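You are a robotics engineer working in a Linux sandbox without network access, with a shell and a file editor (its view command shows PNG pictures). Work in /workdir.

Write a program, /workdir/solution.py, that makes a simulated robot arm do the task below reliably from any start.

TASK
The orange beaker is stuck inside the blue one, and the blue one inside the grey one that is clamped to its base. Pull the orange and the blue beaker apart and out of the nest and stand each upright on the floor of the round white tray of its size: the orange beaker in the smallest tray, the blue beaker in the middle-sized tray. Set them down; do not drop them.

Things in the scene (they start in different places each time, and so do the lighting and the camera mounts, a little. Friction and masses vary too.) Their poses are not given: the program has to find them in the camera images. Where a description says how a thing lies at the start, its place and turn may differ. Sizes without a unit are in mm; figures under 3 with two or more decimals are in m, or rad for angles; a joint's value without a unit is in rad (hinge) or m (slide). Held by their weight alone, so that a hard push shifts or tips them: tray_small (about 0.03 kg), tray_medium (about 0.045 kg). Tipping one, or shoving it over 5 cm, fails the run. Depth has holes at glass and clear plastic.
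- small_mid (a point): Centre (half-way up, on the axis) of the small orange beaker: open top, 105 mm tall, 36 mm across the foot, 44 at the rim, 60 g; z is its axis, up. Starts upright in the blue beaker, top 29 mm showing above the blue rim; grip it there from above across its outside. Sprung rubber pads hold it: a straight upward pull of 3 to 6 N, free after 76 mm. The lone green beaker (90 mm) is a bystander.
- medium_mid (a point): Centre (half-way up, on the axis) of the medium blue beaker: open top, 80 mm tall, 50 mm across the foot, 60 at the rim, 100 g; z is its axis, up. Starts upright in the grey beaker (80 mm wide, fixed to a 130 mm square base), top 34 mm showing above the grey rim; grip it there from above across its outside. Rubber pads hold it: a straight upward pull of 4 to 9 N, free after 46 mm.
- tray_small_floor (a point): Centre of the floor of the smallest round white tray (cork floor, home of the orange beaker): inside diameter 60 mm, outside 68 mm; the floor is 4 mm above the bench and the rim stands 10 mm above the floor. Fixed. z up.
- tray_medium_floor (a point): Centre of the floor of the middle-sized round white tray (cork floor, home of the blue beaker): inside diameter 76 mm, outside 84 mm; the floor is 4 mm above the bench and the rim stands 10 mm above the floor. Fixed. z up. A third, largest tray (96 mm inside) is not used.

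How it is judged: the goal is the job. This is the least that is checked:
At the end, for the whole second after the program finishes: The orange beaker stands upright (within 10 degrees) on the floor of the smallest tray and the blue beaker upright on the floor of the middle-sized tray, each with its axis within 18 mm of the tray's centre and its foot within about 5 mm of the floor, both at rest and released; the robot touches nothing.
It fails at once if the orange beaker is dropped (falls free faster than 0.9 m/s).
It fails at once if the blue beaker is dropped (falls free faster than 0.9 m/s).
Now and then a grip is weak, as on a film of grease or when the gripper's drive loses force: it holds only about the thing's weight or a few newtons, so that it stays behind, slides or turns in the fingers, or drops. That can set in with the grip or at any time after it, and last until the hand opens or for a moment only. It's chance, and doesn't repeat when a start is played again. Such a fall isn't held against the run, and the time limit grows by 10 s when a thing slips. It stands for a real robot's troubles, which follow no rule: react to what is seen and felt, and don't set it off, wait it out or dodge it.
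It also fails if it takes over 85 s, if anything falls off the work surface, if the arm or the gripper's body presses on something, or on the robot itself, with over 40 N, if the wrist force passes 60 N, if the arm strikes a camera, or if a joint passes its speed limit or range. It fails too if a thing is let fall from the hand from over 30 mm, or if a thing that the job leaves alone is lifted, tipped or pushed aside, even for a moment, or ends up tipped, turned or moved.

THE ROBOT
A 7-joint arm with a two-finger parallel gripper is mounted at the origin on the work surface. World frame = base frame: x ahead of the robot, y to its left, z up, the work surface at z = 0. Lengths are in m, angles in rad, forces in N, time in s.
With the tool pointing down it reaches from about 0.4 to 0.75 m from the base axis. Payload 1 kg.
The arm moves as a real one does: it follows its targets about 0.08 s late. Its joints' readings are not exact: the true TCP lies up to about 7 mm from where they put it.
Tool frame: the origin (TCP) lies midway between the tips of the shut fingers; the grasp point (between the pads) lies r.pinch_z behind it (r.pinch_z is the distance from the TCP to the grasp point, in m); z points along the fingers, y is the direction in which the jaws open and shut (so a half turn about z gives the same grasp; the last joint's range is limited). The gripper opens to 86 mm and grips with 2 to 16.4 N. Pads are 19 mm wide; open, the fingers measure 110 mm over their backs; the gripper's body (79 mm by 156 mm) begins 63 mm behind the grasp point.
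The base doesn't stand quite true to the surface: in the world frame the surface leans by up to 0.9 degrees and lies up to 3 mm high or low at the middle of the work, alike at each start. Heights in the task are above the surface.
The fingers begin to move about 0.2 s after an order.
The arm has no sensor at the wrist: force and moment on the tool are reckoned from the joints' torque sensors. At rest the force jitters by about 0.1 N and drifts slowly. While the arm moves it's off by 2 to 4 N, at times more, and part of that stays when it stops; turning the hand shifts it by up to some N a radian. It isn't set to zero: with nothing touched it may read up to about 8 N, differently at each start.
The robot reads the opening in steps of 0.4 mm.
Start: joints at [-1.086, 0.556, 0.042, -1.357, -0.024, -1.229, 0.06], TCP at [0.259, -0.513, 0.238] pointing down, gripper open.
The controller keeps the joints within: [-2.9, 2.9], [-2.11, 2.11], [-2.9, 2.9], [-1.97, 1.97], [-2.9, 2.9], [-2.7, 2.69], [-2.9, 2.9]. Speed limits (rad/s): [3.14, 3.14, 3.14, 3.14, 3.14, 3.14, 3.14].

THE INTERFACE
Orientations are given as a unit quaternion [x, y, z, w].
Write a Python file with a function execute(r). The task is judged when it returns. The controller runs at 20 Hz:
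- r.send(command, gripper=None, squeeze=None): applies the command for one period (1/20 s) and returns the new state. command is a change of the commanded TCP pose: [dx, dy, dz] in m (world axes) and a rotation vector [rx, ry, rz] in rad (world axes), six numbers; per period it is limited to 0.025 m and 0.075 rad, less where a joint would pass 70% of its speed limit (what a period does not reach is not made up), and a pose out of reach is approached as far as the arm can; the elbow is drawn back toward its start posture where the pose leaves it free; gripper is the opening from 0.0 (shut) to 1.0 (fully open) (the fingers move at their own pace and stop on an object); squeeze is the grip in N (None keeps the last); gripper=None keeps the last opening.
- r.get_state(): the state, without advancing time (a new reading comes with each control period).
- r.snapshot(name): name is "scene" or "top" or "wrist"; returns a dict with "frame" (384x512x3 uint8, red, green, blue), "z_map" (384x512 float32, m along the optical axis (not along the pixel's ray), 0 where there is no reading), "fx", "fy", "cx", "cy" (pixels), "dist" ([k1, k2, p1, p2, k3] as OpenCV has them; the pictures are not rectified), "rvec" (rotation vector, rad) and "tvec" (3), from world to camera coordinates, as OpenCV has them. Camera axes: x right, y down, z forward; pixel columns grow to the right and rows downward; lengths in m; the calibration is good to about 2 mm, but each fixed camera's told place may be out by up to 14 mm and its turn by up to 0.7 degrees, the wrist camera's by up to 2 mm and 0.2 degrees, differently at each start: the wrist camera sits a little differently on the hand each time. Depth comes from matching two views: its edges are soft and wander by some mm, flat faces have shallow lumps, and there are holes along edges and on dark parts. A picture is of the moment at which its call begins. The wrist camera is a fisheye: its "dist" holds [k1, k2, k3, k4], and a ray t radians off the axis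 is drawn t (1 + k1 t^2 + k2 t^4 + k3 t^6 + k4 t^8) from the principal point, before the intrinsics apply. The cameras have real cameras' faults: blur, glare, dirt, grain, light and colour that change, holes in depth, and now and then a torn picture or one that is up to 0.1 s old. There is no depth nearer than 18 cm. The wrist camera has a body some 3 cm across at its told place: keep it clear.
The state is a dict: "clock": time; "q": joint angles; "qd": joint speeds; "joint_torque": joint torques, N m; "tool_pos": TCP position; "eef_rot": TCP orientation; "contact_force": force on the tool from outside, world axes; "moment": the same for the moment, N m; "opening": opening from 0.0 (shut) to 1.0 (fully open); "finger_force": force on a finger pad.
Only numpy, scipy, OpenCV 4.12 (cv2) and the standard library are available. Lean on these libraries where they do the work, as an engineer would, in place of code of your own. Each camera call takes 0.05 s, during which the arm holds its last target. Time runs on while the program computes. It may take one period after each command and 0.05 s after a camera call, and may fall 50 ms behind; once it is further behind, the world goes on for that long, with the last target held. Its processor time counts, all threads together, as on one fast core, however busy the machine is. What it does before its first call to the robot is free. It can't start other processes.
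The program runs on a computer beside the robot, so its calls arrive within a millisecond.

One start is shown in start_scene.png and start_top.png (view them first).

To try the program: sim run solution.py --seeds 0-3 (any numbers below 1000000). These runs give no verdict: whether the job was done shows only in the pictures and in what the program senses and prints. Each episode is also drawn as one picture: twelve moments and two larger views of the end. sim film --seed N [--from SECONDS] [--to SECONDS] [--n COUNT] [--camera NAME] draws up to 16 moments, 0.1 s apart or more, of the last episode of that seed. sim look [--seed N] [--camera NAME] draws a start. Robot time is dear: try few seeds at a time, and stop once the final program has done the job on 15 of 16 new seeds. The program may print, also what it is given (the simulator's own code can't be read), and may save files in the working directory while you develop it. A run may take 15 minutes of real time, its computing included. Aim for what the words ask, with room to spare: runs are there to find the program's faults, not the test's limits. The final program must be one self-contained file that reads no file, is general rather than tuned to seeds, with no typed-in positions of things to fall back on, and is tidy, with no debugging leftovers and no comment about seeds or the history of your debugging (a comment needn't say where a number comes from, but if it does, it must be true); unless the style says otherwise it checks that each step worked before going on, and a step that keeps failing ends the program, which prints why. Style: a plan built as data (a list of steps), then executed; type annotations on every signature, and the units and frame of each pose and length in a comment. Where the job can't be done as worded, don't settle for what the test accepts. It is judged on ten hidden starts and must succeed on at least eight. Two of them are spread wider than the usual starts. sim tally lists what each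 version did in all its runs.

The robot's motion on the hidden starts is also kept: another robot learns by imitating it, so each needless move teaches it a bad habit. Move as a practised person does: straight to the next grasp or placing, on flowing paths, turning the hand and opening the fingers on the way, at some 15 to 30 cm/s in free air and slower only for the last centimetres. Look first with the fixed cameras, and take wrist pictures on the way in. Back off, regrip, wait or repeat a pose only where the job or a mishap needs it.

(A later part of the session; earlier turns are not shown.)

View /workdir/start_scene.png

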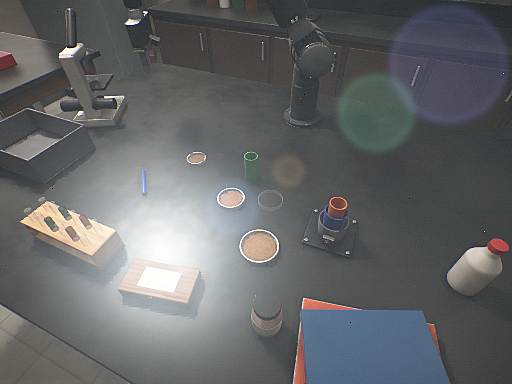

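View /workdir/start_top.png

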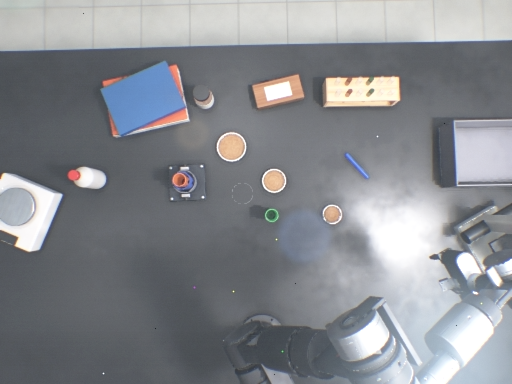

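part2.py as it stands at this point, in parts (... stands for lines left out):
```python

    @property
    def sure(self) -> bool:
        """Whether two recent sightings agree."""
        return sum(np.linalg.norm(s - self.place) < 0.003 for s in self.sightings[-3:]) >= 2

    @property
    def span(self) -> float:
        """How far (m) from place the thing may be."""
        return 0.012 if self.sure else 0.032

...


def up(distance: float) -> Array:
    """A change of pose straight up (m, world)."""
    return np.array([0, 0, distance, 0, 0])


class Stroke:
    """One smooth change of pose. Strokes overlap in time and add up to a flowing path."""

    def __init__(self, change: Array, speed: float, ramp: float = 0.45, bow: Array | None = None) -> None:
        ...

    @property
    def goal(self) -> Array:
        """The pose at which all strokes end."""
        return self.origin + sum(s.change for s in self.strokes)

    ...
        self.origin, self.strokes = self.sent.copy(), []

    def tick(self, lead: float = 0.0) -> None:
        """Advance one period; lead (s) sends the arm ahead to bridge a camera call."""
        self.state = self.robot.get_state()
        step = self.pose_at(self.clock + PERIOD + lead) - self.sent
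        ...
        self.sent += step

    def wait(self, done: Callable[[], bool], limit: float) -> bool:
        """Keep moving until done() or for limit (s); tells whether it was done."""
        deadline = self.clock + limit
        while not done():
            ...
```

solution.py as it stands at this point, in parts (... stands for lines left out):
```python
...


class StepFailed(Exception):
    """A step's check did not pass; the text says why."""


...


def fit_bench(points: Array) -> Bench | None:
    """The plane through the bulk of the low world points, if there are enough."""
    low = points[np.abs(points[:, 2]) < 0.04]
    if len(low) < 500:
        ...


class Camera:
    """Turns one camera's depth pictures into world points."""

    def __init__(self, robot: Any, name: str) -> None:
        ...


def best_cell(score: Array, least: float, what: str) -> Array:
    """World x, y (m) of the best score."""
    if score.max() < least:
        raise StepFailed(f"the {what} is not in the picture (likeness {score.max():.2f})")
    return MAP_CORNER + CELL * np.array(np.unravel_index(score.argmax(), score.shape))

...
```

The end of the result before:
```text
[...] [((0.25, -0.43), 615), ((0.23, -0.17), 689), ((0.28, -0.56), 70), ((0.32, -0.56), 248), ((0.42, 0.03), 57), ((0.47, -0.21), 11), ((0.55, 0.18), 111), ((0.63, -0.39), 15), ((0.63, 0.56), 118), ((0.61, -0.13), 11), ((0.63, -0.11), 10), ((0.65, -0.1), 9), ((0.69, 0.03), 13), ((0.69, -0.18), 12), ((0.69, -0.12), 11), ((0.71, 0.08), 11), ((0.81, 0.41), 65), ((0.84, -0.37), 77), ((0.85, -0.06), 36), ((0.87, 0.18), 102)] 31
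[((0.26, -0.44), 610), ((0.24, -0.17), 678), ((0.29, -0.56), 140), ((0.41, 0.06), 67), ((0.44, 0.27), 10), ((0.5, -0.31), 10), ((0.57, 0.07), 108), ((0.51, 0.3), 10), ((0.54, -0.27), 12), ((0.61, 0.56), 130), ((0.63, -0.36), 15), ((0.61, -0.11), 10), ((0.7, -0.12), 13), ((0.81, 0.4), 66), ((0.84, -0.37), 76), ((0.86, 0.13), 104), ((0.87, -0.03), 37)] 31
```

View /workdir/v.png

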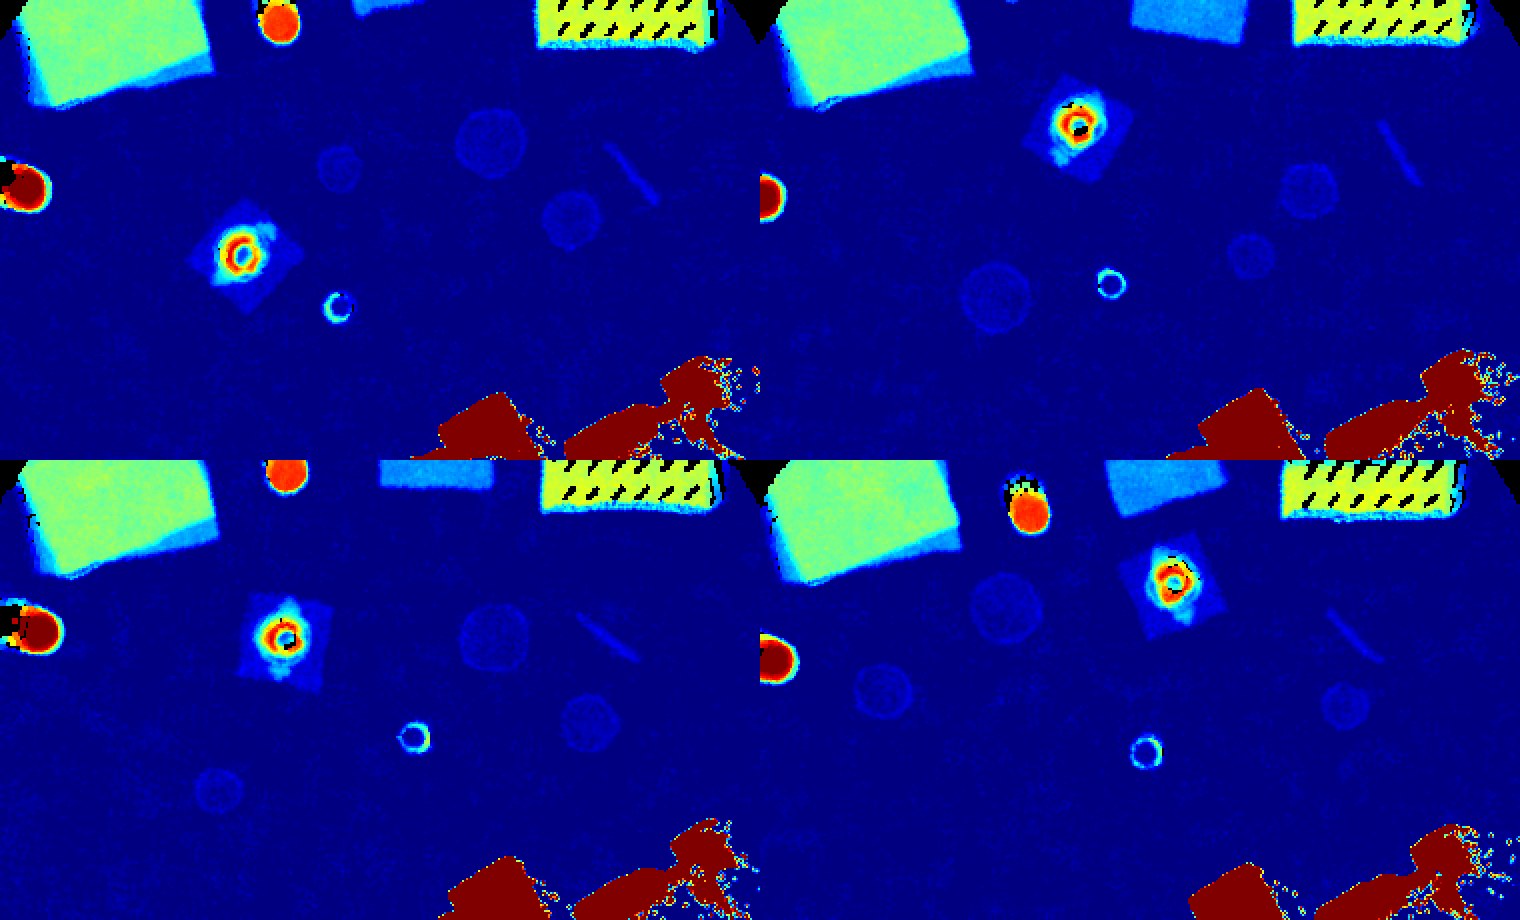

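```bash
cd /workdir; cat > solution.py <<'E'
"""Pull the orange and the blue beaker out of the nest and stand each in its tray.

Everything is found in depth pictures, which the lighting does not disturb: roughly
by a fixed camera, then finely by the wrist camera while the arm is on its way.

Units are m, rad, N and s. Frames:
  world  the robot's base frame, as its joints and cameras tell it;
  level  (x, y, h): the world x, y of the spot on the bench under a point, and
         the point's height h above the bench;
  tool   origin at the TCP, z along the fingers, y along the jaws' travel.
A pose is (x, y, z, yaw, pitch): the TCP in the world and the tool's turn. At pitch 0
the tool points down with its x axis at yaw from world x; pitch tips it about tool y.
"""
from __future__ import annotations

from collections import Counter
from dataclasses import dataclass, field
from itertools import product
from typing import Any, Callable

import cv2
import numpy as np
from scipy.optimize import least_squares
from scipy.spatial.transform import Rotation

Array = np.ndarray
UP = np.array([0.0, 0.0, 1.0])


class StepFailed(Exception):
    """A step's check did not pass; the text says why."""


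# ---------------------------------------------------------------- the things

WALL = 0.003              # m, thickness of a beaker's wall
TRAY_WALL = 0.004         # m, thickness of a tray's wall
TRAY_FLOOR = 0.004        # m above the bench
TRAY_RIM = 0.014          # m above the bench
GREY_RIM = 0.060          # m above the bench
GREEN_HEIGHT = 0.090      # m above the bench
CENTRE_TOLERANCE = 0.012  # m from a placed beaker's axis to its tray's centre


@dataclass(frozen=True)
class Beaker:
    name: str
    height: float       # m
    foot_radius: float  # m, outside
    rim_radius: float   # m, outside
    seat: float         # m above the bench: its foot while nested
    holder_rim: float   # m above the bench: the rim of the beaker that holds it
    grip_depth: float   # m from its rim down to the fingertips
    tray_radius: float  # m, inside of its tray

    @property
    def outline(self) -> Array:
        """Section through floor and wall as (radius, height above the foot), m."""
        return np.array([(0, 0), (self.foot_radius, 0), (self.rim_radius, self.height),
                         (self.rim_radius - WALL, self.height),
                         (self.foot_radius - WALL, 0.004), (0, 0.004)])

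    @property
    def open_width(self) -> float:
        """Opening (m) at which the fingers pass the beaker freely."""
        return 2 * self.rim_radius + 0.024


ORANGE = Beaker("orange", 0.105, 0.018, 0.022, 0.018, 0.094, 0.023, 0.030)
BLUE = Beaker("blue", 0.080, 0.025, 0.030, 0.014, GREY_RIM, 0.025, 0.038)


# ------------------------------------------------------------------- cameras

@dataclass(frozen=True)
class Bench:
    """The bench as a world plane: z = slope . (x, y) + offset, in m."""
    slope: Array
    offset: float

    def level(self, points: Array) -> Array:
        """World points to level points, m."""
        h = points[..., 2:] - points[..., :2] @ self.slope[:, None] - self.offset
        return np.concatenate([points[..., :2] + h * self.slope, h], axis=-1)

    def world(self, points: Array) -> Array:
        """Level points to world points, m."""
        xy = points[..., :2] - points[..., 2:] * self.slope
        return np.concatenate([xy, points[..., 2:] + xy @ self.slope[:, None] + self.offset], axis=-1)


def near(points: Array, centre: Array, radius: float) -> Array:
    """The points within radius (m) of the vertical through centre."""
    squared = (points[:, 0] - float(centre[0])) ** 2 + (points[:, 1] - float(centre[1])) ** 2
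    return points.compress(squared < radius ** 2, axis=0)


def fit_bench(points: Array) -> Bench | None:
    """The plane through the bulk of the low world points, if there are enough."""
    low = points[np.abs(points[:, 2]) < 0.04]
    if len(low) < 500:
        return None
    low = low[::max(1, len(low) // 2500)]
    design = np.c_[low[:, :2], np.ones(len(low))]
    keep = np.abs(low[:, 2] - np.median(low[:, 2])) < 0.006
    for _ in range(4):
        plane = np.linalg.lstsq(design[keep], low[keep, 2], rcond=None)[0]
        error = low[:, 2] - design @ plane
        keep = np.abs(error) < max(2.2 * error[keep].std(), 0.0015)
    return Bench(plane[:2], float(plane[2]))


def around(points: Array, centre: Array, radius: float) -> tuple[Bench | None, Array]:
    """The bench near centre (m, world) and the level points within radius (m) of it."""
    points = near(points, centre, max(radius, 0.17))
    bench = fit_bench(points)
    return bench, bench.level(near(points, centre, radius)) if bench else np.zeros((0, 3))


class Camera:
    """Turns one camera's depth pictures into world points."""

    def __init__(self, robot: Any, name: str) -> None:
        self.robot, self.name = robot, name
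        self.rays: Array | None = None  # per pixel (x, y, 1), camera frame
        self.place = np.zeros(3)        # m, world, at the last picture

    def pixel_rays(self, shot: dict[str, Any]) -> Array:
        rows, cols = shot["z_map"].shape
        k = np.asarray(shot["dist"], float)
        if self.name == "wrist":
            v, u = np.mgrid[:rows, :cols]
            xy = np.dstack([(u - shot["cx"]) / shot["fx"], (v - shot["cy"]) / shot["fy"]])
            drawn = np.hypot(xy[..., 0], xy[..., 1]) + 1e-9
            t = np.linspace(0, 1.45, 300)  # rad off the fisheye's axis
            angle = np.interp(drawn, t * np.polyval([*k[::-1], 1], t * t), t)
            xy *= (np.tan(angle) / drawn)[..., None]
        else:
            matrix = np.array([[shot["fx"], 0, shot["cx"]], [0, shot["fy"], shot["cy"]], [0, 0, 1]])
            xy = np.dstack(cv2.initInverseRectificationMap(matrix, k, None, np.eye(3), (cols, rows), cv2.CV_32FC1))
        return np.dstack([xy, np.ones((rows, cols))]).astype(np.float32)

    def points(self) -> Array:
        """Take a picture; returns its depth readings as N x 3 points (m, world)."""
        shot = self.robot.snapshot(self.name)
        if self.rays is None:
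            self.rays = self.pixel_rays(shot)
        to_world = cv2.Rodrigues(np.asarray(shot["rvec"], float))[0].T
        self.place = -to_world @ np.asarray(shot["tvec"], float)
        depth = shot["z_map"]
        cloud = cv2.transform(self.rays * depth[..., None], np.c_[to_world, self.place])
        return cloud.reshape(-1, 3).compress(depth.ravel() > 0, axis=0)


# --------------------------------------------------------------- height maps

CELL = 0.003                         # m, side of a cell
MAP_CORNER = np.array([0.2, -0.57])  # m, world x, y of the first cell
MAP_SHAPE = (230, 380)               # cells along x and y
MAP_MIDDLE = MAP_CORNER + CELL * np.array(MAP_SHAPE) / 2  # m, world x, y


def cells(points: Array) -> tuple[Array, Array]:
    """Map indices of points (m, world or level); those outside go to the border."""
    index = np.round((points[..., :2] - MAP_CORNER) / CELL).astype(int)
    return np.clip(index[..., 0], 0, MAP_SHAPE[0] - 1), np.clip(index[..., 1], 0, MAP_SHAPE[1] - 1)


def widen(heights: Array, radius: float) -> Array:
    """Each cell takes the greatest value within radius (m)."""
    size = 2 * round(radius / CELL) + 1
    return cv2.dilate(heights, cv2.getStructuringElement(cv2.MORPH_ELLIPSE, (size, size)))


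def paint(heights: Array, centre: Array, radius: float, height: float) -> None:
    """Set a disc of the map (centre in m, world) to height (m above the bench)."""
    row, col = cells(centre)
    cv2.circle(heights, (int(col), int(row)), round(radius / CELL), float(height), -1)


def mapped(points: Array) -> Array:
    """The level points (m) of a fixed camera's world points that lie on the map."""
    points = points.compress((np.abs(points[:, :2] - MAP_MIDDLE) < MAP_MIDDLE - MAP_CORNER).all(axis=1), axis=0)
    bench = fit_bench(near(points, MAP_MIDDLE, 0.35))
    if bench is None:
        raise StepFailed("the bench is not in the picture")
    return bench.level(points)


def height_map(level: Array) -> Array:
    """Mean height (m above the bench) of the level points per cell; NaN where there are none."""
    index = np.ravel_multi_index(cells(level), MAP_SHAPE)
    count, total = (
        cv2.GaussianBlur(np.bincount(index, weights, np.prod(MAP_SHAPE)).reshape(MAP_SHAPE), (3, 3), 0.6)
        for weights in (np.ones(len(level)), level[:, 2]))
    return np.where(count > 0.02, total / np.maximum(count, 0.02), np.nan).astype(np.float32)


def likeness(heights: Array, section: list[tuple[float, float]], cap: float) -> Array:
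    """Per cell, how well (at most 1) a round thing fits there.

    section is its (radius, height) in m; heights over cap (m) count as cap.
    """
    reach = section[-1][0]
    steps = np.arange(-int(reach / CELL), int(reach / CELL) + 1) * CELL
    radius = np.hypot(*np.meshgrid(steps, steps))
    disc = (radius <= reach).astype(np.float32)
    model = np.interp(radius, *zip(*section)).astype(np.float32) * disc
    seen = np.isfinite(heights).astype(np.float32)
    h = np.clip(np.nan_to_num(heights), -0.01, cap)
    count, sum_m, sum_mm, sum_h, sum_hh, sum_hm = (
        cv2.filter2D(image, -1, kernel, borderType=cv2.BORDER_CONSTANT) for image, kernel in
        ((seen, disc), (seen, model), (seen, model * model), (h, disc), (h * h, disc), (h, model)))
    count = np.maximum(count, 1)
    spread = sum_hh + sum_mm - (sum_h ** 2 + sum_m ** 2) / count
    return np.where(count > 0.5 * disc.sum(), 2 * (sum_hm - sum_h * sum_m / count) / (spread + 1e-9), 0)


def best_cell(score: Array, what: str) -> Array:
    """World x, y (m) of the best score."""
    if score.max() < 0.6:
        raise StepFailed(f"{what} is not in the picture (likeness {score.max():.2f})")
    return MAP_CORNER + CELL * np.array(np.unravel_index(score.argmax(), score.shape))


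def find_tray(heights: Array, beaker: Beaker) -> Array:
    """World x, y (m) of the beaker's tray, whose rim is blurred in the map."""
    r = beaker.tray_radius
    section = [(0, TRAY_FLOOR), (r - 0.005, TRAY_FLOOR), (r + 0.002, 0.010), (r + 0.008, 0), (r + 0.018, 0)]
    return best_cell(likeness(heights, section, 0.03), f"the {beaker.name} beaker's tray")


def find_nest(heights: Array) -> Array:
    """World x, y (m) of the nest: a stepped tower in the middle of a low plate."""
    tower = [(0, 0.05), (0.01, 0.06), (0.02, 0.10), (0.03, 0.075), (0.04, 0.04), (0.05, 0.015), (0.085, 0)]
    plate = [(0, 0.012), (0.06, 0.011), (0.075, 0.003), (0.09, 0), (0.10, 0)]
    return best_cell(np.maximum(likeness(heights, tower, 0.2), 0) * likeness(heights, plate, 0.012), "the nest")


def obstacle_map(heights: Array) -> Array:
    """Heights (m above the bench) to keep clear of, without the robot itself."""
    tops = np.nan_to_num(heights)
    tops[widen(tops, 0.045) > 0.25] = 0
    paint(tops, START_POSE, 0.16, 0)
    tops[tops < 0.007] = 0
    # Thin walls read too low, so whatever stands up counts as at least the green beaker.
    return np.where(tops > 0.025, np.maximum(tops, GREEN_HEIGHT), tops)


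def newcomers(level: Array, known: Array) -> list[Array]:
    """Clusters of level points (m) that stand where the known map has nothing tall, largest first."""
    level = level[(level[:, 2] > 0.019) & (level[:, 2] < 0.125)]
    level = level[widen(known, 0.009)[cells(level)] < 0.025]
    taken = np.zeros(MAP_SHAPE, np.uint8)
    taken[cells(level)] = 1
    labels = cv2.connectedComponents(widen(taken, CELL))[1][cells(level)]
    return [level[labels == label] for label, size in Counter(labels.tolist()).most_common(3) if size >= 80]


# ------------------------------------------------- fine fits to wrist pictures

def off_outline(radius: Array, height: Array, outline: Array) -> Array:
    """Distance (m) of (radius, height) points from a round thing's section."""
    best = np.full(radius.shape, np.inf)
    for (r0, h0), (r1, h1) in zip(outline[:-1], outline[1:]):
        dr, dh = r1 - r0, h1 - h0
        along = np.clip(((radius - r0) * dr + (height - h0) * dh) / (dr * dr + dh * dh), 0, 1)
        best = np.minimum(best, (radius - r0 - along * dr) ** 2 + (height - h0 - along * dh) ** 2)
    return np.sqrt(best)


def off_beaker(points: Array, beaker: Beaker, foot: Array, axis: Array) -> Array:
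    """Distance (m) of points from a beaker with this foot (m) and unit axis, all in one frame."""
    along = (points - foot) @ axis
    return off_outline(np.linalg.norm(points - foot - along[:, None] * axis, axis=1), along, beaker.outline)


def fit_upright(level: Array, outline: Array, guess: Array, span: float) -> Array | None:
    """Level x, y (m) of an upright round thing within span (m) of guess, if it shows well."""
    if len(level) < 40:
        return None

    def misfit(centre: Array, points: Array) -> Array:
        radius = np.hypot(points[:, 0] - centre[..., :1], points[:, 1] - centre[..., 1:])
        return off_outline(radius, points[:, 2], outline)

    steps = np.arange(-span, span + 1e-6, 0.004)
    trials = guess[:2] + np.stack(np.meshgrid(steps, steps), axis=-1).reshape(-1, 2)
    start = trials[np.minimum(misfit(trials, level[::1 + len(level) // 200]), 0.005).sum(axis=1).argmin()]
    centre = start + 1e-3 * least_squares(lambda mm: misfit(start + 1e-3 * mm, level), np.zeros(2),
                                          loss="cauchy", f_scale=0.0015, max_nfev=12).x
    on = level[misfit(centre, level) < 0.002]
    twelfths = np.floor(np.arctan2(on[:, 1] - centre[1], on[:, 0] - centre[0]) * 6 / np.pi)
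    covered = (np.unique(twelfths, return_counts=True)[1] >= 3).sum()
    return centre if covered >= 7 and len(on) > 0.5 * len(level) else None


@dataclass
class Landmark:
    """A place that is first guessed and then sighted by the wrist camera."""
    guess: Array                                          # m, world
    sightings: list[Array] = field(default_factory=list)  # m, world

    def note(self, sighting: Array | None) -> None:
        if sighting is not None:
            self.sightings.append(sighting)

    @property
    def place(self) -> Array:
        """Best position (m, world); the median outvotes a torn or stale picture."""
        return np.median(self.sightings[-3:], axis=0) if self.sightings else self.guess

    @property
    def sure(self) -> bool:
        """Whether two recent sightings agree."""
        return sum(np.linalg.norm(s - self.place) < 0.003 for s in self.sightings[-3:]) >= 2

    @property
    def span(self) -> float:
        """How far (m) from place the thing may be."""
        return 0.012 if self.sure else 0.036


def sight_tray(points: Array, beaker: Beaker, mark: Landmark) -> Array | None:
    """Centre (m, world) of the floor of the beaker's tray."""
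    inner, outer = beaker.tray_radius, beaker.tray_radius + TRAY_WALL
    bench, level = around(points, mark.place, outer + mark.span)
    rim = level[(level[:, 2] > 0.008) & (level[:, 2] < 0.019)]
    outline = np.array([(inner, TRAY_FLOOR), (inner, TRAY_RIM), (outer, TRAY_RIM), (outer, 0)])
    centre = fit_upright(rim, outline, mark.place, mark.span)
    return None if centre is None else bench.world(np.r_[centre, TRAY_FLOOR])


def sight_upright(points: Array, beaker: Beaker, mark: Landmark, seat: float, above: float) -> Array | None:
    """Foot (m, world) of an upright beaker that stands at seat or higher and shows from above up.

    seat and above are in m above the bench.
    """
    bench, level = around(points, mark.place, beaker.rim_radius + mark.span)
    level = level[(level[:, 2] > above) & (level[:, 2] < above + 0.13)]
    if len(level) < 40:
        return None
    foot = np.sort(level[:, 2])[-12] - beaker.height
    if foot < seat - 0.006:
        return None
    foot = foot if foot > seat + 0.004 else seat
    centre = fit_upright(level, beaker.outline + (0, foot), mark.place, mark.span)
    return None if centre is None else bench.world(np.r_[centre, foot])


def fit_loose(level: Array, beaker: Beaker) -> tuple[Array, Array] | None:
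    """Foot (m, level) and unit axis of a beaker that stands or lies in these level points."""
    level = level[::1 + len(level) // 400]
    middle = level[:, :2].mean(axis=0)
    half = beaker.height / 2
    starts = [(half, UP), (half, -UP)] + [
        (beaker.rim_radius, np.array([np.cos(a), np.sin(a), 0])) for a in np.arange(8) * np.pi / 4]
    fits = []
    for height, axis in starts:
        across = np.linalg.svd(axis[None])[2][1:]

        def placed(x: Array) -> tuple[Array, Array]:
            turned = Rotation.from_rotvec(0.02 * x[3:] @ across).apply(axis)
            return np.r_[middle, height] + 1e-3 * x[:3] - half * turned, turned

        x = np.zeros(5)
        for scale in (0.005, 0.0015):
            fit = least_squares(lambda x: off_beaker(level, beaker, *placed(x)), x,
                                loss="cauchy", f_scale=scale, x_scale=10, max_nfev=12)
            x = fit.x
        fits.append((fit.cost, np.mean(fit.fun < 0.002), *placed(x)))
    _, share, foot, axis = min(fits, key=lambda fit: fit[0])
    ends = np.percentile((level - foot) @ axis, [1, 99])
    return (foot, axis) if share > 0.65 and ends[1] - ends[0] > 0.5 * beaker.height else None


# -------------------------------------------------------------------- motion

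PERIOD = 0.05         # s
FOLLOW_LAG = 0.08     # s
FINGER_DELAY = 0.2    # s
FULL_OPENING = 0.086  # m
SQUEEZE = 16.0        # N
BUMP_FORCE = 22.0     # N, sudden change that stops any move
START_POSE = np.array([0.259, -0.513, 0.238, -1.102, 0.0])  # pose; m and rad, world
TRAVEL_SPEED = 0.27   # m/s
LIFT_SPEED = 0.16     # m/s
PULL_SPEED = 0.12     # m/s
TOUCH_SPEED = 0.02    # m/s
TURN_SPEED = 0.8      # rad/s


def turn_of(pose: Array) -> Rotation:
    """The rotation from the tool frame to the world, for one pose or many."""
    return Rotation.from_euler("ZYX", np.stack([pose[..., 3], pose[..., 4], np.full(pose.shape[:-1], np.pi)], -1))


def wrap(angle: float) -> float:
    return (angle + np.pi) % (2 * np.pi) - np.pi


def bearing(point: Array) -> float:
    """Direction (rad from world x) of a world point or vector."""
    return float(np.arctan2(point[1], point[0]))


def rise_by(distance: float) -> Array:
    """A change of pose straight up (m, world)."""
    return np.array([0, 0, distance, 0, 0])


class Stroke:
    """One smooth change of pose. Strokes overlap in time and add up to a flowing path."""

    def __init__(self, change: Array, speed: float, ramp: float = 0.45, bow: Array | None = None) -> None:
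        """speed in m/s, ramp in s; bow is the sideways change of pose (m, world) at half-way."""
        self.change = change
        self.bow = np.zeros(5) if bow is None else bow
        self.start = 0.0  # s, on the robot's clock
        cruise = max(np.linalg.norm(change[:3]) / speed, np.linalg.norm(change[3:]) / TURN_SPEED)
        self.ramp = max(min(ramp, np.sqrt(cruise * ramp)), 0.15)
        self.duration = max(cruise, self.ramp) + self.ramp
        self.times = np.linspace(0, self.duration, 100)
        pace = np.sin(np.pi / 2 * np.minimum(np.minimum(self.times, self.times[::-1]) / self.ramp, 1)) ** 2
        self.shares = (np.cumsum(pace) - pace / 2) / pace.sum()

    def offset(self, elapsed: float | Array) -> Array:
        """The change of pose made in this time (s) since the start."""
        share = np.interp(elapsed, self.times, self.shares)[..., None]
        return share * self.change + np.sin(np.pi * share) * self.bow


class Arm:
    """Plays strokes through the robot's controller and watches the force meanwhile."""

    def __init__(self, robot: Any) -> None:
        self.robot = robot
        self.origin = START_POSE.copy()  # pose to which the strokes add
        self.sent = START_POSE.copy()    # pose that the controller is taken to aim at
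        self.drift = np.zeros(5)         # smoothed difference of measured and planned pose
        self.strokes: list[Stroke] = []
        self.width = FULL_OPENING        # m, ordered opening
        self.forces = [self.state["contact_force"]] * 12  # N, world, latest last

    @property
    def state(self) -> dict[str, Any]:
        return self.robot.get_state()

    @property
    def clock(self) -> float:
        return float(self.state["clock"])

    @property
    def pose(self) -> Array:
        """The measured pose."""
        state = self.state
        yaw, pitch, _ = Rotation.from_quat(state["eef_rot"]).as_euler("ZYX")
        return np.r_[state["tool_pos"], self.sent[3] + wrap(yaw - self.sent[3]), pitch]

    @property
    def gap(self) -> float:
        """The measured opening, m."""
        return float(self.state["opening"]) * FULL_OPENING

    @property
    def pushes(self) -> Array:
        """The last two forces (N, world) less the sensor's recent, wandering zero."""
        return np.array(self.forces[-2:]) - np.median(self.forces[:-2], axis=0)

    @property
    def goal(self) -> Array:
        """The pose at which all strokes end."""
        return self.origin + sum(s.change for s in self.strokes)

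    @property
    def time_left(self) -> float:
        """Time (s) until all strokes end."""
        return max((s.start + s.duration for s in self.strokes), default=0.0) - self.clock

    def planned(self, clock: float | Array) -> Array:
        """The pose that the strokes give at this time (s)."""
        return self.origin + sum((s.offset(clock - s.start) for s in self.strokes), np.zeros((*np.shape(clock), 5)))

    def add(self, stroke: Stroke, delay: float = 0.0) -> None:
        stroke.start = self.clock + delay
        self.strokes.append(stroke)

    def steer(self, goal: Array) -> None:
        """Bend the running path so that it ends at this pose."""
        if np.abs(goal - self.goal).max() > 0.0004:
            self.add(Stroke(goal - self.goal, 0.08, 0.3))

    def brake(self) -> None:
        """Replace the running path by a short, smooth stop."""
        now = self.planned(self.clock)
        velocity = (self.planned(self.clock + PERIOD) - now) / PERIOD
        stop = Stroke(velocity * 0.15, TRAVEL_SPEED, 0.15)
        self.origin, self.strokes = now - stop.change / 2, []
        self.add(stop, -stop.duration / 2)

    def give_way(self) -> None:
        """Stop pressing: stay where the hand really is."""
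        self.origin, self.strokes = np.r_[self.pose[:3], self.sent[3:]], []

    def tick(self, lead: float = 0.0) -> None:
        """Advance one period; lead (s) sends the arm ahead to bridge a camera call."""
        step = self.planned(self.clock + PERIOD + lead) - self.sent
        step /= max(1.0, np.linalg.norm(step[:3]) / 0.024, np.linalg.norm(step[3:]) / 0.07)
        turn = (turn_of(self.sent + step) * turn_of(self.sent).inv()).as_rotvec()
        state = self.robot.send([*step[:3], *turn], gripper=self.width / FULL_OPENING, squeeze=SQUEEZE)
        self.sent += step
        self.forces = self.forces[1:] + [state["contact_force"]]
        push = np.linalg.norm(self.pushes[-1])
        if push > BUMP_FORCE:
            self.give_way()
            self.forces = self.forces[-1:] * len(self.forces)
            raise StepFailed(f"the hand bumped into something ({push:.0f} N)")
        if push < 3.0:
            self.make_up_drift(step / PERIOD)

    def make_up_drift(self, velocity: Array) -> None:
        """The controller drops what it cannot reach in a period; order that part again."""
        if self.clock < 1.0:  # the servos are still taking up the arm's weight
            return
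        self.drift += 0.2 * (self.pose - self.planned(self.clock - FOLLOW_LAG) - self.drift)
        for part, slack in ((slice(0, 3), 0.006), (slice(3, 5), 0.03)):  # m, rad
            if np.linalg.norm(self.drift[part]) > slack + 0.04 * np.linalg.norm(velocity[part]):
                self.sent[part] += self.drift[part] / 2
                self.drift[part] = 0

    def wait(self, done: Callable[[], bool], limit: float) -> bool:
        """Keep moving until done() or for limit (s); tells whether it was done."""
        deadline = self.clock + limit
        while not done():
            if self.clock >= deadline:
                return False
            self.tick()
        return True

    def finish(self, early: float = 0.0) -> None:
        """Keep moving until early (s) before the strokes end."""
        while self.time_left > early:
            self.tick()


# ---------------------------------------------------- choosing poses and paths

SHOULDER_HEIGHT, UPPER_ARM, FOREARM, HAND_LENGTH = 0.282, 0.453, 0.352, 0.309  # m
WRIST_RANGE = (0.458, 0.785)  # m from the shoulder, within which the elbow works well
INNER_RADIUS = 0.45           # m from the base axis; paths bow out to it
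HEADROOM = 0.012              # m above obstacles on the way
SLIDE = 0.018                 # m that a beaker may have slid down in the fingers
LOOK_HEIGHT = 0.042           # m from a rim up to the TCP, above which the rim has depth
TOUCH_ZONE = 0.007            # m before and past the expected contact, done slowly


@dataclass(frozen=True)
class Hold:
    """How a beaker sits in the hand."""
    beaker: Beaker
    foot: Array  # m, tool
    axis: Array  # unit vector from foot to rim, tool

    @staticmethod
    def at(pose: Array, beaker: Beaker, foot: Array, axis: Array) -> Hold:
        """The hold that a grip at pose gives on a beaker (foot in m, world); the jaws centre it."""
        foot, axis = turn_of(pose).inv().apply([foot - pose[:3], axis]) * (1, 0, 1)
        return Hold(beaker, foot, axis / np.linalg.norm(axis))

    def standing_pose(self, floor: Array, yaw: float) -> Array:
        """The pose that stands the beaker upright on floor (m, world)."""
        pose = np.r_[floor, yaw, np.arctan2(-self.axis[0], -self.axis[2])]
        pose[:3] -= turn_of(pose).apply(self.foot)
        return pose

    def turned(self, angle: float, pinch_z: float) -> Hold:
        """The hold after the beaker has pivoted by angle (rad) between the pads."""
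        pivot, turn = np.array([0, 0, -pinch_z]), Rotation.from_rotvec([0, angle, 0])
        return Hold(self.beaker, pivot + turn.apply(self.foot - pivot), turn.apply(self.axis))

    def shape(self) -> Array:
        """Points (m, tool) around the beaker's ends, with room for it to have slid."""
        side = np.cross(self.axis, (0, 1, 0))
        ring = np.array([np.cos(a) * side + (0, np.sin(a), 0) for a in np.arange(8) * np.pi / 4])
        return np.vstack([self.foot + along * self.axis + self.beaker.rim_radius * ring
                          for along in (-SLIDE, self.beaker.height / 2)])


def hand_shape(width: float) -> Array:
    """Points (m, tool) on the outside of the hand at this opening (m)."""
    sides = (-width / 2 - 0.008, -width / 2, width / 2, width / 2 + 0.008)
    fingers = product((-0.009, 0.009), sides, (0, -0.02, -0.045))
    body = product((-0.04, 0, 0.04), np.linspace(-0.078, 0.078, 7), (-0.074, -0.115))
    camera = product((0.06, 0.09), (0, 0.03), (-0.128, -0.16))
    wrist = product((-0.055, 0.055), (-0.05, 0, 0.05), (-0.2, -0.25, -0.3))
    return np.array([*fingers, *body, *camera, *wrist])


def shortfall(tops: Array, poses: Array, shape: Array) -> Array:
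    """Per pose, how far (m) shape (m, tool) reaches below the map's heights."""
    points = poses[:, None, :3] + shape @ turn_of(poses).as_matrix().transpose(0, 2, 1)
    return (tops[cells(points)] - points[..., 2]).max(axis=1)


def strain(poses: Array) -> Array:
    """Per pose, how far (m) it lies outside of what the arm does with ease."""
    tool_z = turn_of(poses).apply(UP)
    wrist = poses[:, :3] - HAND_LENGTH * tool_z - SHOULDER_HEIGHT * UP
    span = np.linalg.norm(wrist, axis=1, keepdims=True)
    line = wrist / span
    above = UP - line[:, 2:] * line
    dip = np.arccos(np.clip((span ** 2 + FOREARM ** 2 - UPPER_ARM ** 2) / (2 * span * FOREARM), -1, 1))
    forearm = np.cos(dip) * line - np.sin(dip) * above / np.linalg.norm(above, axis=1, keepdims=True)
    bend = np.arccos(np.clip((forearm * tool_z).sum(axis=1), -1, 1))  # rad; a straight wrist is singular
    return np.abs(span - np.clip(span, *WRIST_RANGE))[:, 0] + 0.1 * np.maximum(0.5 - bend, 0)


def awkwardness(tops: Array, poses: Array, width: float) -> Array:
    """Per pose, a cost for crowding obstacles, straining the arm and turning the hand."""
    shape = hand_shape(width)
    crowding = sum(weight * np.maximum(shortfall(widen(tops, gap) - 0.01 * (widen(tops, gap) == 0), poses, shape), 0)
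                   for gap, weight in ((0.006, 300), (0.018, 20)))
    twist = np.abs(poses[:, 3] - np.arctan2(poses[:, 1], poses[:, 0]))
    return crowding + 300 * (strain(poses) + strain(poses + rise_by(0.11))) + 0.3 * twist ** 2 + poses[:, 4] ** 2


def placing_options(hold: Hold, floor: Array) -> Array:
    """Poses that stand the held beaker on floor (m, world), with the hand turned every way."""
    return np.array([hold.standing_pose(floor, bearing(floor) + twist) for twist in np.arange(-6, 7) * 0.3])


def gripping_options(beaker: Beaker, foot: Array, axis: Array, pinch_z: float) -> Array:
    """Poses that grip a beaker (foot in m, world) across its outside, below the rim."""
    if axis[2] > 0.99:
        depths = [beaker.grip_depth - pinch_z]
        turns = [(bearing(foot), pitch) for pitch in (0, 0.15, -0.15, 0.3, -0.3)]
        if foot[2] < 0.01:
            turns += [(bearing(foot) + twist, 0) for twist in (0.5, -0.5, 1, -1, 1.5)]
    else:
        # The hand leans toward the mouth, so that it need not lie flat to stand the beaker up.
        depths = [0.02, 0.032, 0.045]
        yaw = bearing(foot) + wrap(2 * (bearing(axis) - bearing(foot))) / 2
        tilt = np.arctan2(axis[0] * np.cos(yaw) + axis[1] * np.sin(yaw), axis[2])
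        turns = [(yaw, share * tilt) for share in (0.25, 0.33, 0.42, 0.5, 0.6)]
    poses = np.array([np.r_[foot + (beaker.height - depth) * axis, turn] for depth, turn in product(depths, turns)])
    poses[:, :3] += pinch_z * turn_of(poses).apply(UP)
    return poses


def plan_path(arm: Arm, goal: Array, tops: Array, shape: Array, entry: float) -> None:
    """Start the arm up, across and down to the goal pose, as one path that clears the map.

    shape (m, tool) is what must stay clear; the last entry (m) of the way is straight down.
    """
    start = arm.goal
    across = (goal - start) * (1, 1, 0, 1, 1)
    ends = np.array([start[:2], goal[:2]])
    middle = ends.mean(axis=0)
    bulge = max(min(INNER_RADIUS, np.linalg.norm(ends, axis=1).mean()) - np.linalg.norm(middle), 0)
    travel = Stroke(across, TRAVEL_SPEED, 0.55, np.r_[bulge * middle / np.linalg.norm(middle), 0, 0, 0])
    poses = start + travel.offset(travel.times)
    left, arrived = (np.linalg.norm((poses - end) * (1, 1, 0, 0.1, 0.1), axis=1) for end in (start, goal))
    free = (left > 0.002) & (arrived > 0.003)
    needed = start[2] + shortfall(widen(tops, 0.024), poses, shape) + HEADROOM  # m, world z of the TCP
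    needed = np.where(free, np.maximum(needed, np.where(arrived < 0.02, goal[2] + entry, 0)), -1)
    apex = max(needed.max(), start[2], goal[2] + entry)
    rise, fall = Stroke(rise_by(apex - start[2]), LIFT_SPEED), Stroke(rise_by(goal[2] - apex), LIFT_SPEED)
    arm.add(rise)
    delays = np.arange(0, 12, PERIOD)
    for delay in delays:
        heights = arm.planned(arm.clock + delay + travel.times)[:, 2] + 0.001
        if (heights >= needed).all():
            break
    for drop in delays[delays >= rise.duration - rise.ramp - 0.15]:
        if (heights + fall.offset(delay + travel.times - drop)[:, 2] >= needed).all():
            break
    arm.add(travel, delay)
    arm.add(fall, drop)


# ------------------------------------------------------------------ the steps

class Job:
    """What is known of the scene, and the steps that act on it."""

    def __init__(self, robot: Any) -> None:
        self.arm = Arm(robot)
        self.pinch_z = float(robot.pinch_z)  # m
        self.wrist = Camera(robot, "wrist")
        self.fixed = [Camera(robot, "top"), Camera(robot, "scene")]
        self.first_points: list[Array] = []      # m, world, per fixed camera
        self.surveyed = np.zeros(MAP_SHAPE, np.float32)  # obstacle map of the survey
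        self.nest = Landmark(np.zeros(3))        # on the nest's axis
        self.trays: dict[Beaker, Landmark] = {}  # centres of the floors
        self.feet: dict[Beaker, Landmark] = {}   # centres of the beakers' feet
        self.axes = {ORANGE: UP, BLUE: UP}       # unit vectors from foot to rim, world
        self.nested = {ORANGE, BLUE}
        self.placed: set[Beaker] = set()
        self.hold: Hold | None = None

    # What the steps share

    @property
    def survey_error(self) -> Array:
        """What to add (m, world) to a place that the survey gave."""
        return (self.nest.place - self.nest.guess) * (1, 1, 0)

    def obstacles(self) -> Array:
        """Height map (m above the bench) of all that stands at a known place."""
        rows, cols = np.round(self.survey_error[:2] / CELL)
        tops = cv2.warpAffine(self.surveyed, np.array([[1, 0, cols], [0, 1, rows]]), MAP_SHAPE[::-1])
        paint(tops, self.nest.place, 0.042, GREY_RIM)
        for beaker in (BLUE, ORANGE):
            if beaker in self.nested or beaker in self.placed:
                foot = self.feet[beaker].place
                paint(tops, foot, beaker.rim_radius, foot[2] + beaker.height)
        return tops

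    def in_view(self, mark: Landmark) -> bool:
        """Whether the wrist camera is well placed to see it."""
        pose = self.arm.pose
        return np.linalg.norm(mark.place[:2] - pose[:2] - turn_of(pose).apply([0.04, 0, -0.14])[:2]) < 0.2

    def look(self) -> Array:
        """Take a wrist picture without stopping; returns its points (m, world)."""
        self.arm.tick(lead=PERIOD / 2)
        points = self.wrist.points()
        for beaker, tray in self.trays.items():
            if beaker not in self.placed and self.in_view(tray):
                tray.note(sight_tray(points, beaker, tray))
        return points

    def sight_nested(self, points: Array, beaker: Beaker) -> Array | None:
        """Foot (m, world) of the uppermost beaker in the nest."""
        foot = sight_upright(points, beaker, self.feet[beaker], beaker.seat, beaker.holder_rim + 0.004)
        self.feet[beaker].note(foot)
        if foot is not None and foot[2] < beaker.seat + 0.02:
            self.nest.note(foot * (1, 1, 0))
        return foot

    def floor_of(self, beaker: Beaker) -> Array:
        """Centre (m, world) of the floor of the beaker's tray."""
        tray = self.trays[beaker]
        return tray.place if tray.sightings else tray.place + self.survey_error

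    def is_home(self, beaker: Beaker, foot: Array) -> bool:
        """Whether an upright beaker with this foot (m, world) stands well in its tray."""
        error = foot - self.floor_of(beaker)
        return np.linalg.norm(error[:2]) < CENTRE_TOLERANCE and abs(error[2]) < 0.005

    def check_hold(self, beaker: Beaker) -> None:
        if self.arm.gap < 2 * beaker.foot_radius - 0.004:
            self.hold = None
            raise StepFailed("the beaker slipped out of the fingers")

    def pivot_in_hand(self, points: Array) -> float:
        """Angle (rad) by which the held beaker is seen to have turned between the pads."""
        pose, hold = self.arm.pose, self.hold
        local = turn_of(pose).inv().apply(near(points, pose, 0.1) - pose[:3])
        local = local[np.linalg.norm(local, axis=1) < np.linalg.norm(hold.foot)]
        if len(local) < 40:
            return 0.0
        angles = np.arange(-0.6, 0.61, 0.03)
        holds = [hold.turned(angle, self.pinch_z) for angle in angles]
        misfits = [np.minimum(off_beaker(local, h.beaker, h.foot, h.axis), 0.004).mean() for h in holds]
        return float(angles[np.argmin(misfits)]) if min(misfits) < 0.002 else 0.0

    def hover(self, point: Array) -> None:
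        """Bring the open hand, pointing down, to rest above point (m, world)."""
        radius = np.clip(np.linalg.norm(point[:2]) - 0.02, 0.43, 0.74)
        goal = np.r_[radius * point[:2] / np.linalg.norm(point[:2]), 0.18, bearing(point), 0]
        plan_path(self.arm, goal, np.maximum(self.obstacles(), 0.11), hand_shape(FULL_OPENING), 0)
        self.arm.finish()

    # The steps

    def survey(self, _: None) -> None:
        """Find the nest, the trays and the obstacles with the fixed cameras."""
        self.first_points = [camera.points() for camera in self.fixed]
        reasons = []
        for camera, points in zip(self.fixed, self.first_points):
            try:
                heights = height_map(mapped(points))
                nest = find_nest(heights)
                self.trays = {b: Landmark(np.r_[find_tray(heights, b), TRAY_FLOOR]) for b in (ORANGE, BLUE)}
            except StepFailed as failure:
                reasons.append(f"{camera.name} camera: {failure}")
                continue
            self.nest = Landmark(np.r_[nest, 0])
            self.feet = {b: Landmark(np.r_[nest, b.seat]) for b in (ORANGE, BLUE)}
            self.surveyed = obstacle_map(heights)
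            around_nest = np.zeros_like(self.surveyed)
            paint(around_nest, nest, 0.07, 1)
            self.surveyed[(around_nest > 0) & (self.surveyed > 0.025)] = 0.045  # m, the clamps
            return
        raise StepFailed("; ".join(reasons))

    def reach(self, beaker: Beaker) -> None:
        """Bring the open fingers around the beaker, aiming by wrist pictures on the way."""
        arm, mark, axis, tops = self.arm, self.feet[beaker], self.axes[beaker], self.obstacles()
        nested = beaker in self.nested
        if nested and not mark.sightings:
            mark.guess = self.nest.place + beaker.seat * UP
        if axis[2] < -0.5:
            raise StepFailed("the beaker stands upside down")
        options = gripping_options(beaker, mark.place, axis, self.pinch_z)
        costs = awkwardness(tops * (not nested), options, beaker.open_width)
        placings = [placing_options(Hold.at(pose, beaker, mark.place, axis), self.floor_of(beaker)) for pose in options]
        costs += awkwardness(tops, np.vstack(placings), beaker.open_width).reshape(len(options), -1).min(axis=1)
        from_foot = options[costs.argmin()] - np.r_[mark.place, 0, 0]

        def rim() -> float:
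            """World z (m) of the beaker's highest point."""
            return mark.place[2] + max(beaker.height * axis[2], 0) + beaker.rim_radius * np.hypot(*axis[:2])

        goal = from_foot + np.r_[mark.place, 0, 0]
        paint(tops, goal, beaker.rim_radius if nested else beaker.height, rim())
        plan_path(arm, goal, tops, hand_shape(FULL_OPENING), rim() + LOOK_HEIGHT + 0.01 - goal[2])
        arm.width = beaker.open_width
        next_look = 0.0
        while arm.time_left > FINGER_DELAY:
            pose = arm.pose
            if pose[2] < rim() + LOOK_HEIGHT and arm.planned(arm.clock)[2] < pose[2] and self.in_view(mark):
                if not mark.sure and np.linalg.norm(pose[:2] - arm.goal[:2]) < 0.03:
                    raise StepFailed("the wrist camera did not see the beaker")
            elif nested and arm.clock >= next_look:
                if self.in_view(mark):
                    self.sight_nested(self.look(), beaker)
                    arm.steer(from_foot + np.r_[mark.place, 0, 0])
                    next_look = arm.clock + (0.2 if mark.sure else 0.05)
                elif any(self.in_view(tray) and not tray.sure for tray in self.trays.values()):
                    self.look()
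                    next_look = arm.clock + 0.3
            arm.tick()

    def grip(self, beaker: Beaker) -> None:
        """Shut the fingers and check that the beaker is between them."""
        arm, gaps = self.arm, []
        arm.width = 0.0

        def shut() -> bool:
            gaps.append(arm.gap)
            return len(gaps) > 1 and gaps[-1] < 2 * beaker.rim_radius + 0.004 and gaps[-2] - gaps[-1] < 0.001

        if not arm.wait(shut, 1.5) or arm.gap < 2 * beaker.foot_radius - 0.004:
            raise StepFailed(f"the fingers shut to {1000 * arm.gap:.0f} mm, which is not the beaker's width")
        self.hold = Hold.at(arm.pose, beaker, self.feet[beaker].place, self.axes[beaker])

    def pull(self, beaker: Beaker) -> None:
        """Draw the beaker straight up until it is free."""
        arm, foot = self.arm, self.feet[beaker].place
        way = max(beaker.holder_rim - foot[2], 0) if beaker in self.nested else 0.03
        free = arm.goal[2] + way  # m, world z of the TCP
        arm.add(Stroke(rise_by(way + SLIDE + HEADROOM), PULL_SPEED, 0.4))
        while arm.planned(arm.clock)[2] < free:
            arm.tick()
            self.check_hold(beaker)
        self.nested.discard(beaker)

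    def carry(self, beaker: Beaker) -> None:
        """Bring the beaker upright to just above its tray's floor, aiming on the way."""
        arm, tops = self.arm, self.obstacles()
        options = placing_options(self.hold, self.floor_of(beaker))
        yaw = options[awkwardness(tops, options, beaker.open_width).argmin(), 3]

        def goal() -> Array:
            return self.hold.standing_pose(self.floor_of(beaker) + TOUCH_ZONE * UP, yaw)

        plan_path(arm, goal(), tops, np.vstack([hand_shape(arm.gap), self.hold.shape()]), TRAY_RIM + SLIDE)
        next_look, pivot = arm.clock + 0.3, 0.0
        while arm.time_left > 0.6:
            if arm.clock >= next_look and self.in_view(self.trays[beaker]):
                last_pivot, pivot = pivot, self.pivot_in_hand(self.look())
                if min(abs(pivot), abs(last_pivot)) > 0.075 and abs(pivot - last_pivot) < 0.075:
                    self.hold, pivot = self.hold.turned(pivot, self.pinch_z), 0.0
                arm.steer(goal())
                next_look = arm.clock + (0.2 if self.trays[beaker].sure and abs(pivot) < 0.075 else 0.05)
            arm.tick()
            self.check_hold(beaker)

    def set_down(self, beaker: Beaker) -> None:
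        """Lower the beaker until it is felt to stand."""
        arm = self.arm
        expected = arm.goal[2] - TOUCH_ZONE  # m, world z of the TCP
        arm.add(Stroke(rise_by(-2 * TOUCH_ZONE), TOUCH_SPEED, 0.2), max(arm.time_left - 0.25, 0))
        while arm.time_left > 0:
            arm.tick()
            self.check_hold(beaker)
            above, pushes = arm.pose[2] - expected, arm.pushes[:, 2]
            if pushes[-1] > 9.0 or pushes.min() > (2.5 if above < TOUCH_ZONE else 4.5):
                arm.give_way()
                if above > beaker.grip_depth + 0.005:
                    raise StepFailed(f"the beaker met something {1000 * above:.0f} mm above the tray's floor")
                return
        # Past the floor without a push: a weak grip has let the standing beaker slide up.

    def release(self, beaker: Beaker) -> None:
        """Open the fingers, rise, and see on the way that the beaker stands in its tray."""
        arm, floor = self.arm, self.floor_of(beaker)
        arm.width = beaker.open_width
        if not arm.wait(lambda: arm.gap > 2 * beaker.rim_radius + 0.003, 1.5):
            raise StepFailed("the fingers did not open")
        self.hold = None
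        view = floor[2] + beaker.height + LOOK_HEIGHT  # m, world z of the TCP
        arm.add(Stroke(rise_by(view + 0.035 - arm.goal[2]), LIFT_SPEED))
        arm.wait(lambda: arm.pose[2] > view - 0.005, 2.0)
        mark = self.feet[beaker] = Landmark(floor)
        self.axes[beaker] = UP
        for _ in range(3):
            mark.note(sight_upright(self.look(), beaker, mark, TRAY_FLOOR, 0.03))
            if mark.sightings and self.is_home(beaker, mark.sightings[-1]):
                self.placed.add(beaker)
                return
        raise StepFailed("the beaker is not seen standing in its tray")

    def back_off(self, beaker: Beaker) -> None:
        """After a failure: rise clear and, unless the beaker is still held, find it again."""
        arm = self.arm
        arm.brake()
        if self.hold:
            arm.add(Stroke(rise_by(0.03), PULL_SPEED))
            arm.finish()
            return
        arm.width = beaker.open_width
        arm.wait(lambda: arm.gap > 2 * beaker.rim_radius or arm.gap < 2 * beaker.foot_radius, 1.0)
        here = arm.goal
        lift = 0.035 if beaker in self.nested and here[2] < 0.22 else 0.0
        arm.add(Stroke(rise_by(max(lift, beaker.seat + beaker.height + LOOK_HEIGHT + 0.01 - here[2])), LIFT_SPEED))
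        arm.finish(0.1)
        if self.find_again(beaker):
            return
        for spot in self.likely_spots(beaker):
            self.hover(spot)
            if self.find_again(beaker):
                return
        raise StepFailed("the beaker is nowhere to be seen at rest")

    def find_again(self, beaker: Beaker) -> bool:
        """Look for the beaker under the hand, in the nest or loose, until it is seen at rest."""
        self.nested.discard(beaker)
        known = self.obstacles()
        self.feet[beaker] = Landmark(self.nest.place + beaker.seat * UP)
        misses, last = 0, None
        for _ in range(10):
            points = self.look()
            if self.in_view(self.nest) and self.sight_nested(points, beaker) is not None:
                if self.feet[beaker].sure:
                    self.nested.add(beaker)
                    self.axes[beaker] = UP
                    return True
                continue
            bench, level = around(points, self.wrist.place, 0.25)
            fit = next(filter(None, (fit_loose(cluster, beaker) for cluster in newcomers(level, known))), None)
            if fit is None:
                misses += 1
                if misses == 2:
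                    break
                continue
            foot, axis = bench.world(fit[0]), fit[1]
            if last is not None and np.linalg.norm(foot - last[0]) < 0.003 and axis @ last[1] > 0.998:
                self.feet[beaker] = Landmark(foot, [last[0], foot])
                self.axes[beaker] = UP if axis[2] > 0.99 else axis
                if axis[2] > 0.99 and self.is_home(beaker, foot):
                    self.placed.add(beaker)
                return True
            last = foot, axis
        return False

    def likely_spots(self, beaker: Beaker) -> list[Array]:
        """Where (m, world) the fixed cameras see something new, and then the nest."""
        spots = []
        for camera, first in zip(self.fixed, self.first_points):
            known = obstacle_map(height_map(mapped(first)))
            for other in self.placed:
                paint(known, self.feet[other].place, 0.05, other.height)
            spots += newcomers(mapped(camera.points()), known)
        return [spot.mean(axis=0) for spot in sorted(spots, key=len, reverse=True)[:2]] + [self.nest.place]

    def rest(self, _: None) -> None:
        """Let the last move run out."""
        self.arm.finish(-0.1)


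# ------------------------------------------------------------------- the plan

@dataclass(frozen=True)
class Step:
    action: Callable[[Job, Any], None]
    beaker: Beaker | None = None


MOVES = (Job.reach, Job.grip, Job.pull, Job.carry, Job.set_down, Job.release)
PLAN = [Step(Job.survey), *(Step(move, beaker) for beaker in (ORANGE, BLUE) for move in MOVES), Step(Job.rest)]
MAX_FAILURES = 5  # per beaker


def mended(job: Job, failed: Step, later: list[Step]) -> list[Step]:
    """The steps to do after one has failed."""
    if failed.beaker is None:
        return [failed, *later]
    again = MOVES[MOVES.index(Job.pull if failed.beaker in job.nested else Job.carry):] if job.hold else MOVES
    return [*(Step(move, failed.beaker) for move in (Job.back_off, *again)),
            *(step for step in later if step.beaker != failed.beaker)]


def execute(r: Any) -> None:
    job, steps, failures = Job(r), list(PLAN), Counter()
    while steps:
        step = steps.pop(0)
        if step.beaker in job.placed:
            continue
        try:
            step.action(job, step.beaker)
        except StepFailed as failure:
            name = step.action.__name__ + (f" ({step.beaker.name})" if step.beaker else "")
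            print(f"{job.arm.clock:.1f} s: {name} failed: {failure}")
            failures[step.beaker] += 1
            if failures[step.beaker] >= MAX_FAILURES:
                print("Giving up: the step keeps failing.")
                return
            steps = mended(job, step, steps)
    print(f"{job.arm.clock:.1f} s: both beakers were seen standing in their trays.")
E
cat > trace.py <<'E'

def _trace():
    np.set_printoptions(precision=4,suppress=True)
    o=Job.is_home
    def f(s,b,foot):
        print('   home?',b.name,round(s.arm.clock,2),(foot-s.floor_of(b))*1000,'sightings',len(s.trays[b].sightings),'at',s.floor_of(b),'nest',s.nest.place,len(s.nest.sightings)); return o(s,b,foot)
    Job.is_home=f
    o2=Job.pivot_in_hand
    def g(s,p):
        a=o2(s,p)
        if abs(a)>.05: print('   pivot',round(s.arm.clock,2),round(a,2))
        return a
    Job.pivot_in_hand=g
    o3=Arm.give_way
    def h(s):
        print('   touch',round(s.clock,2),s.pose,s.pushes[:,2].round(1),'vs goal',round((s.pose[2]-s.goal[2]-TOUCH_ZONE)*1000,1)); o3(s)
    Arm.give_way=h
    o4=Arm.make_up_drift
    def k(s,v):
        a=s.sent.copy();o4(s,v)
        if (a!=s.sent).any(): print('   drift',round(s.clock,2),s.sent-a)
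    Arm.make_up_drift=k
    o5=fit_loose
    def l(lv,b):
        r=o5(lv,b);print('   loose',len(lv),lv.mean(0),r);return r
    globals()['fit_loose']=l
_trace()
E
cat solution.py harness.py trace.py > dev.py; sim run dev.py --seeds 2-3
```

```text
seed 2: ran (17.6 s, 0.05 s of it while the program computed)
  peaks (forces smoothed over 0.04 s; joint_speed as a share of its limit): {'wrist_N': 12.15, 'joint_speed': 0.27}
  printed:
       touch 7.85 [ 0.4856 -0.1678  0.0835 -0.3336 -0.0011] [4.  9.3] vs goal -1.6
       home? orange 8.9 [-0.4567 -0.2526 -0.4685] sightings 6 at [ 0.4857 -0.1667  0.0023] nest [0.6774 0.0892 0.    ] 4
       touch 14.85 [ 0.587  -0.2518  0.0566 -0.4076 -0.009 ] [3.3 5.6] vs goal -0.1
       home? blue 15.9 [ 5.8841 -4.2521 -0.1281] sightings 11 at [ 0.5843 -0.25    0.0006] nest [0.6768 0.0894 0.    ] 8
    16.3 s: both beakers were seen standing in their trays.
    saved 25378_13713 cpu [0.172 0.049 0.048 0.037 0.033 0.031] pics 19
seed 3: ran (17.59 s, 0.14 s of it while the program computed)
  peaks (forces smoothed over 0.04 s; joint_speed as a share of its limit): {'wrist_N': 15.69, 'joint_speed': 0.37}
  printed:
       touch 7.64 [0.3812 0.2513 0.0847 0.5834 0.0007] [ 6.3 13.9] vs goal -1.2
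       home? orange 8.74 [-1.2094  4.2033  0.01  ] sightings 1 at [0.3825 0.2488 0.0036] nest [0.6092 0.1529 0.    ] 4
       touch 14.79 [ 0.491  -0.2989  0.0556 -0.5433 -0.0057] [3. 5.] vs goal 0.0
       home? blue 15.89 [ 4.9198 -1.0062  0.3946] sightings 5 at [ 0.4882 -0.2976  0.0002] nest [0.6091 0.1527 0.    ] 7
    16.3 s: both beakers were seen standing in their trays.
    saved 25378_13715 cpu [0.199 0.048 0.044 0.038 0.031 0.025] pics 22
seed 2 drawn, picture: /workdir/pics/film_12_2.png
seed 3 drawn, picture: /workdir/pics/film_12_3.png
2 run
```

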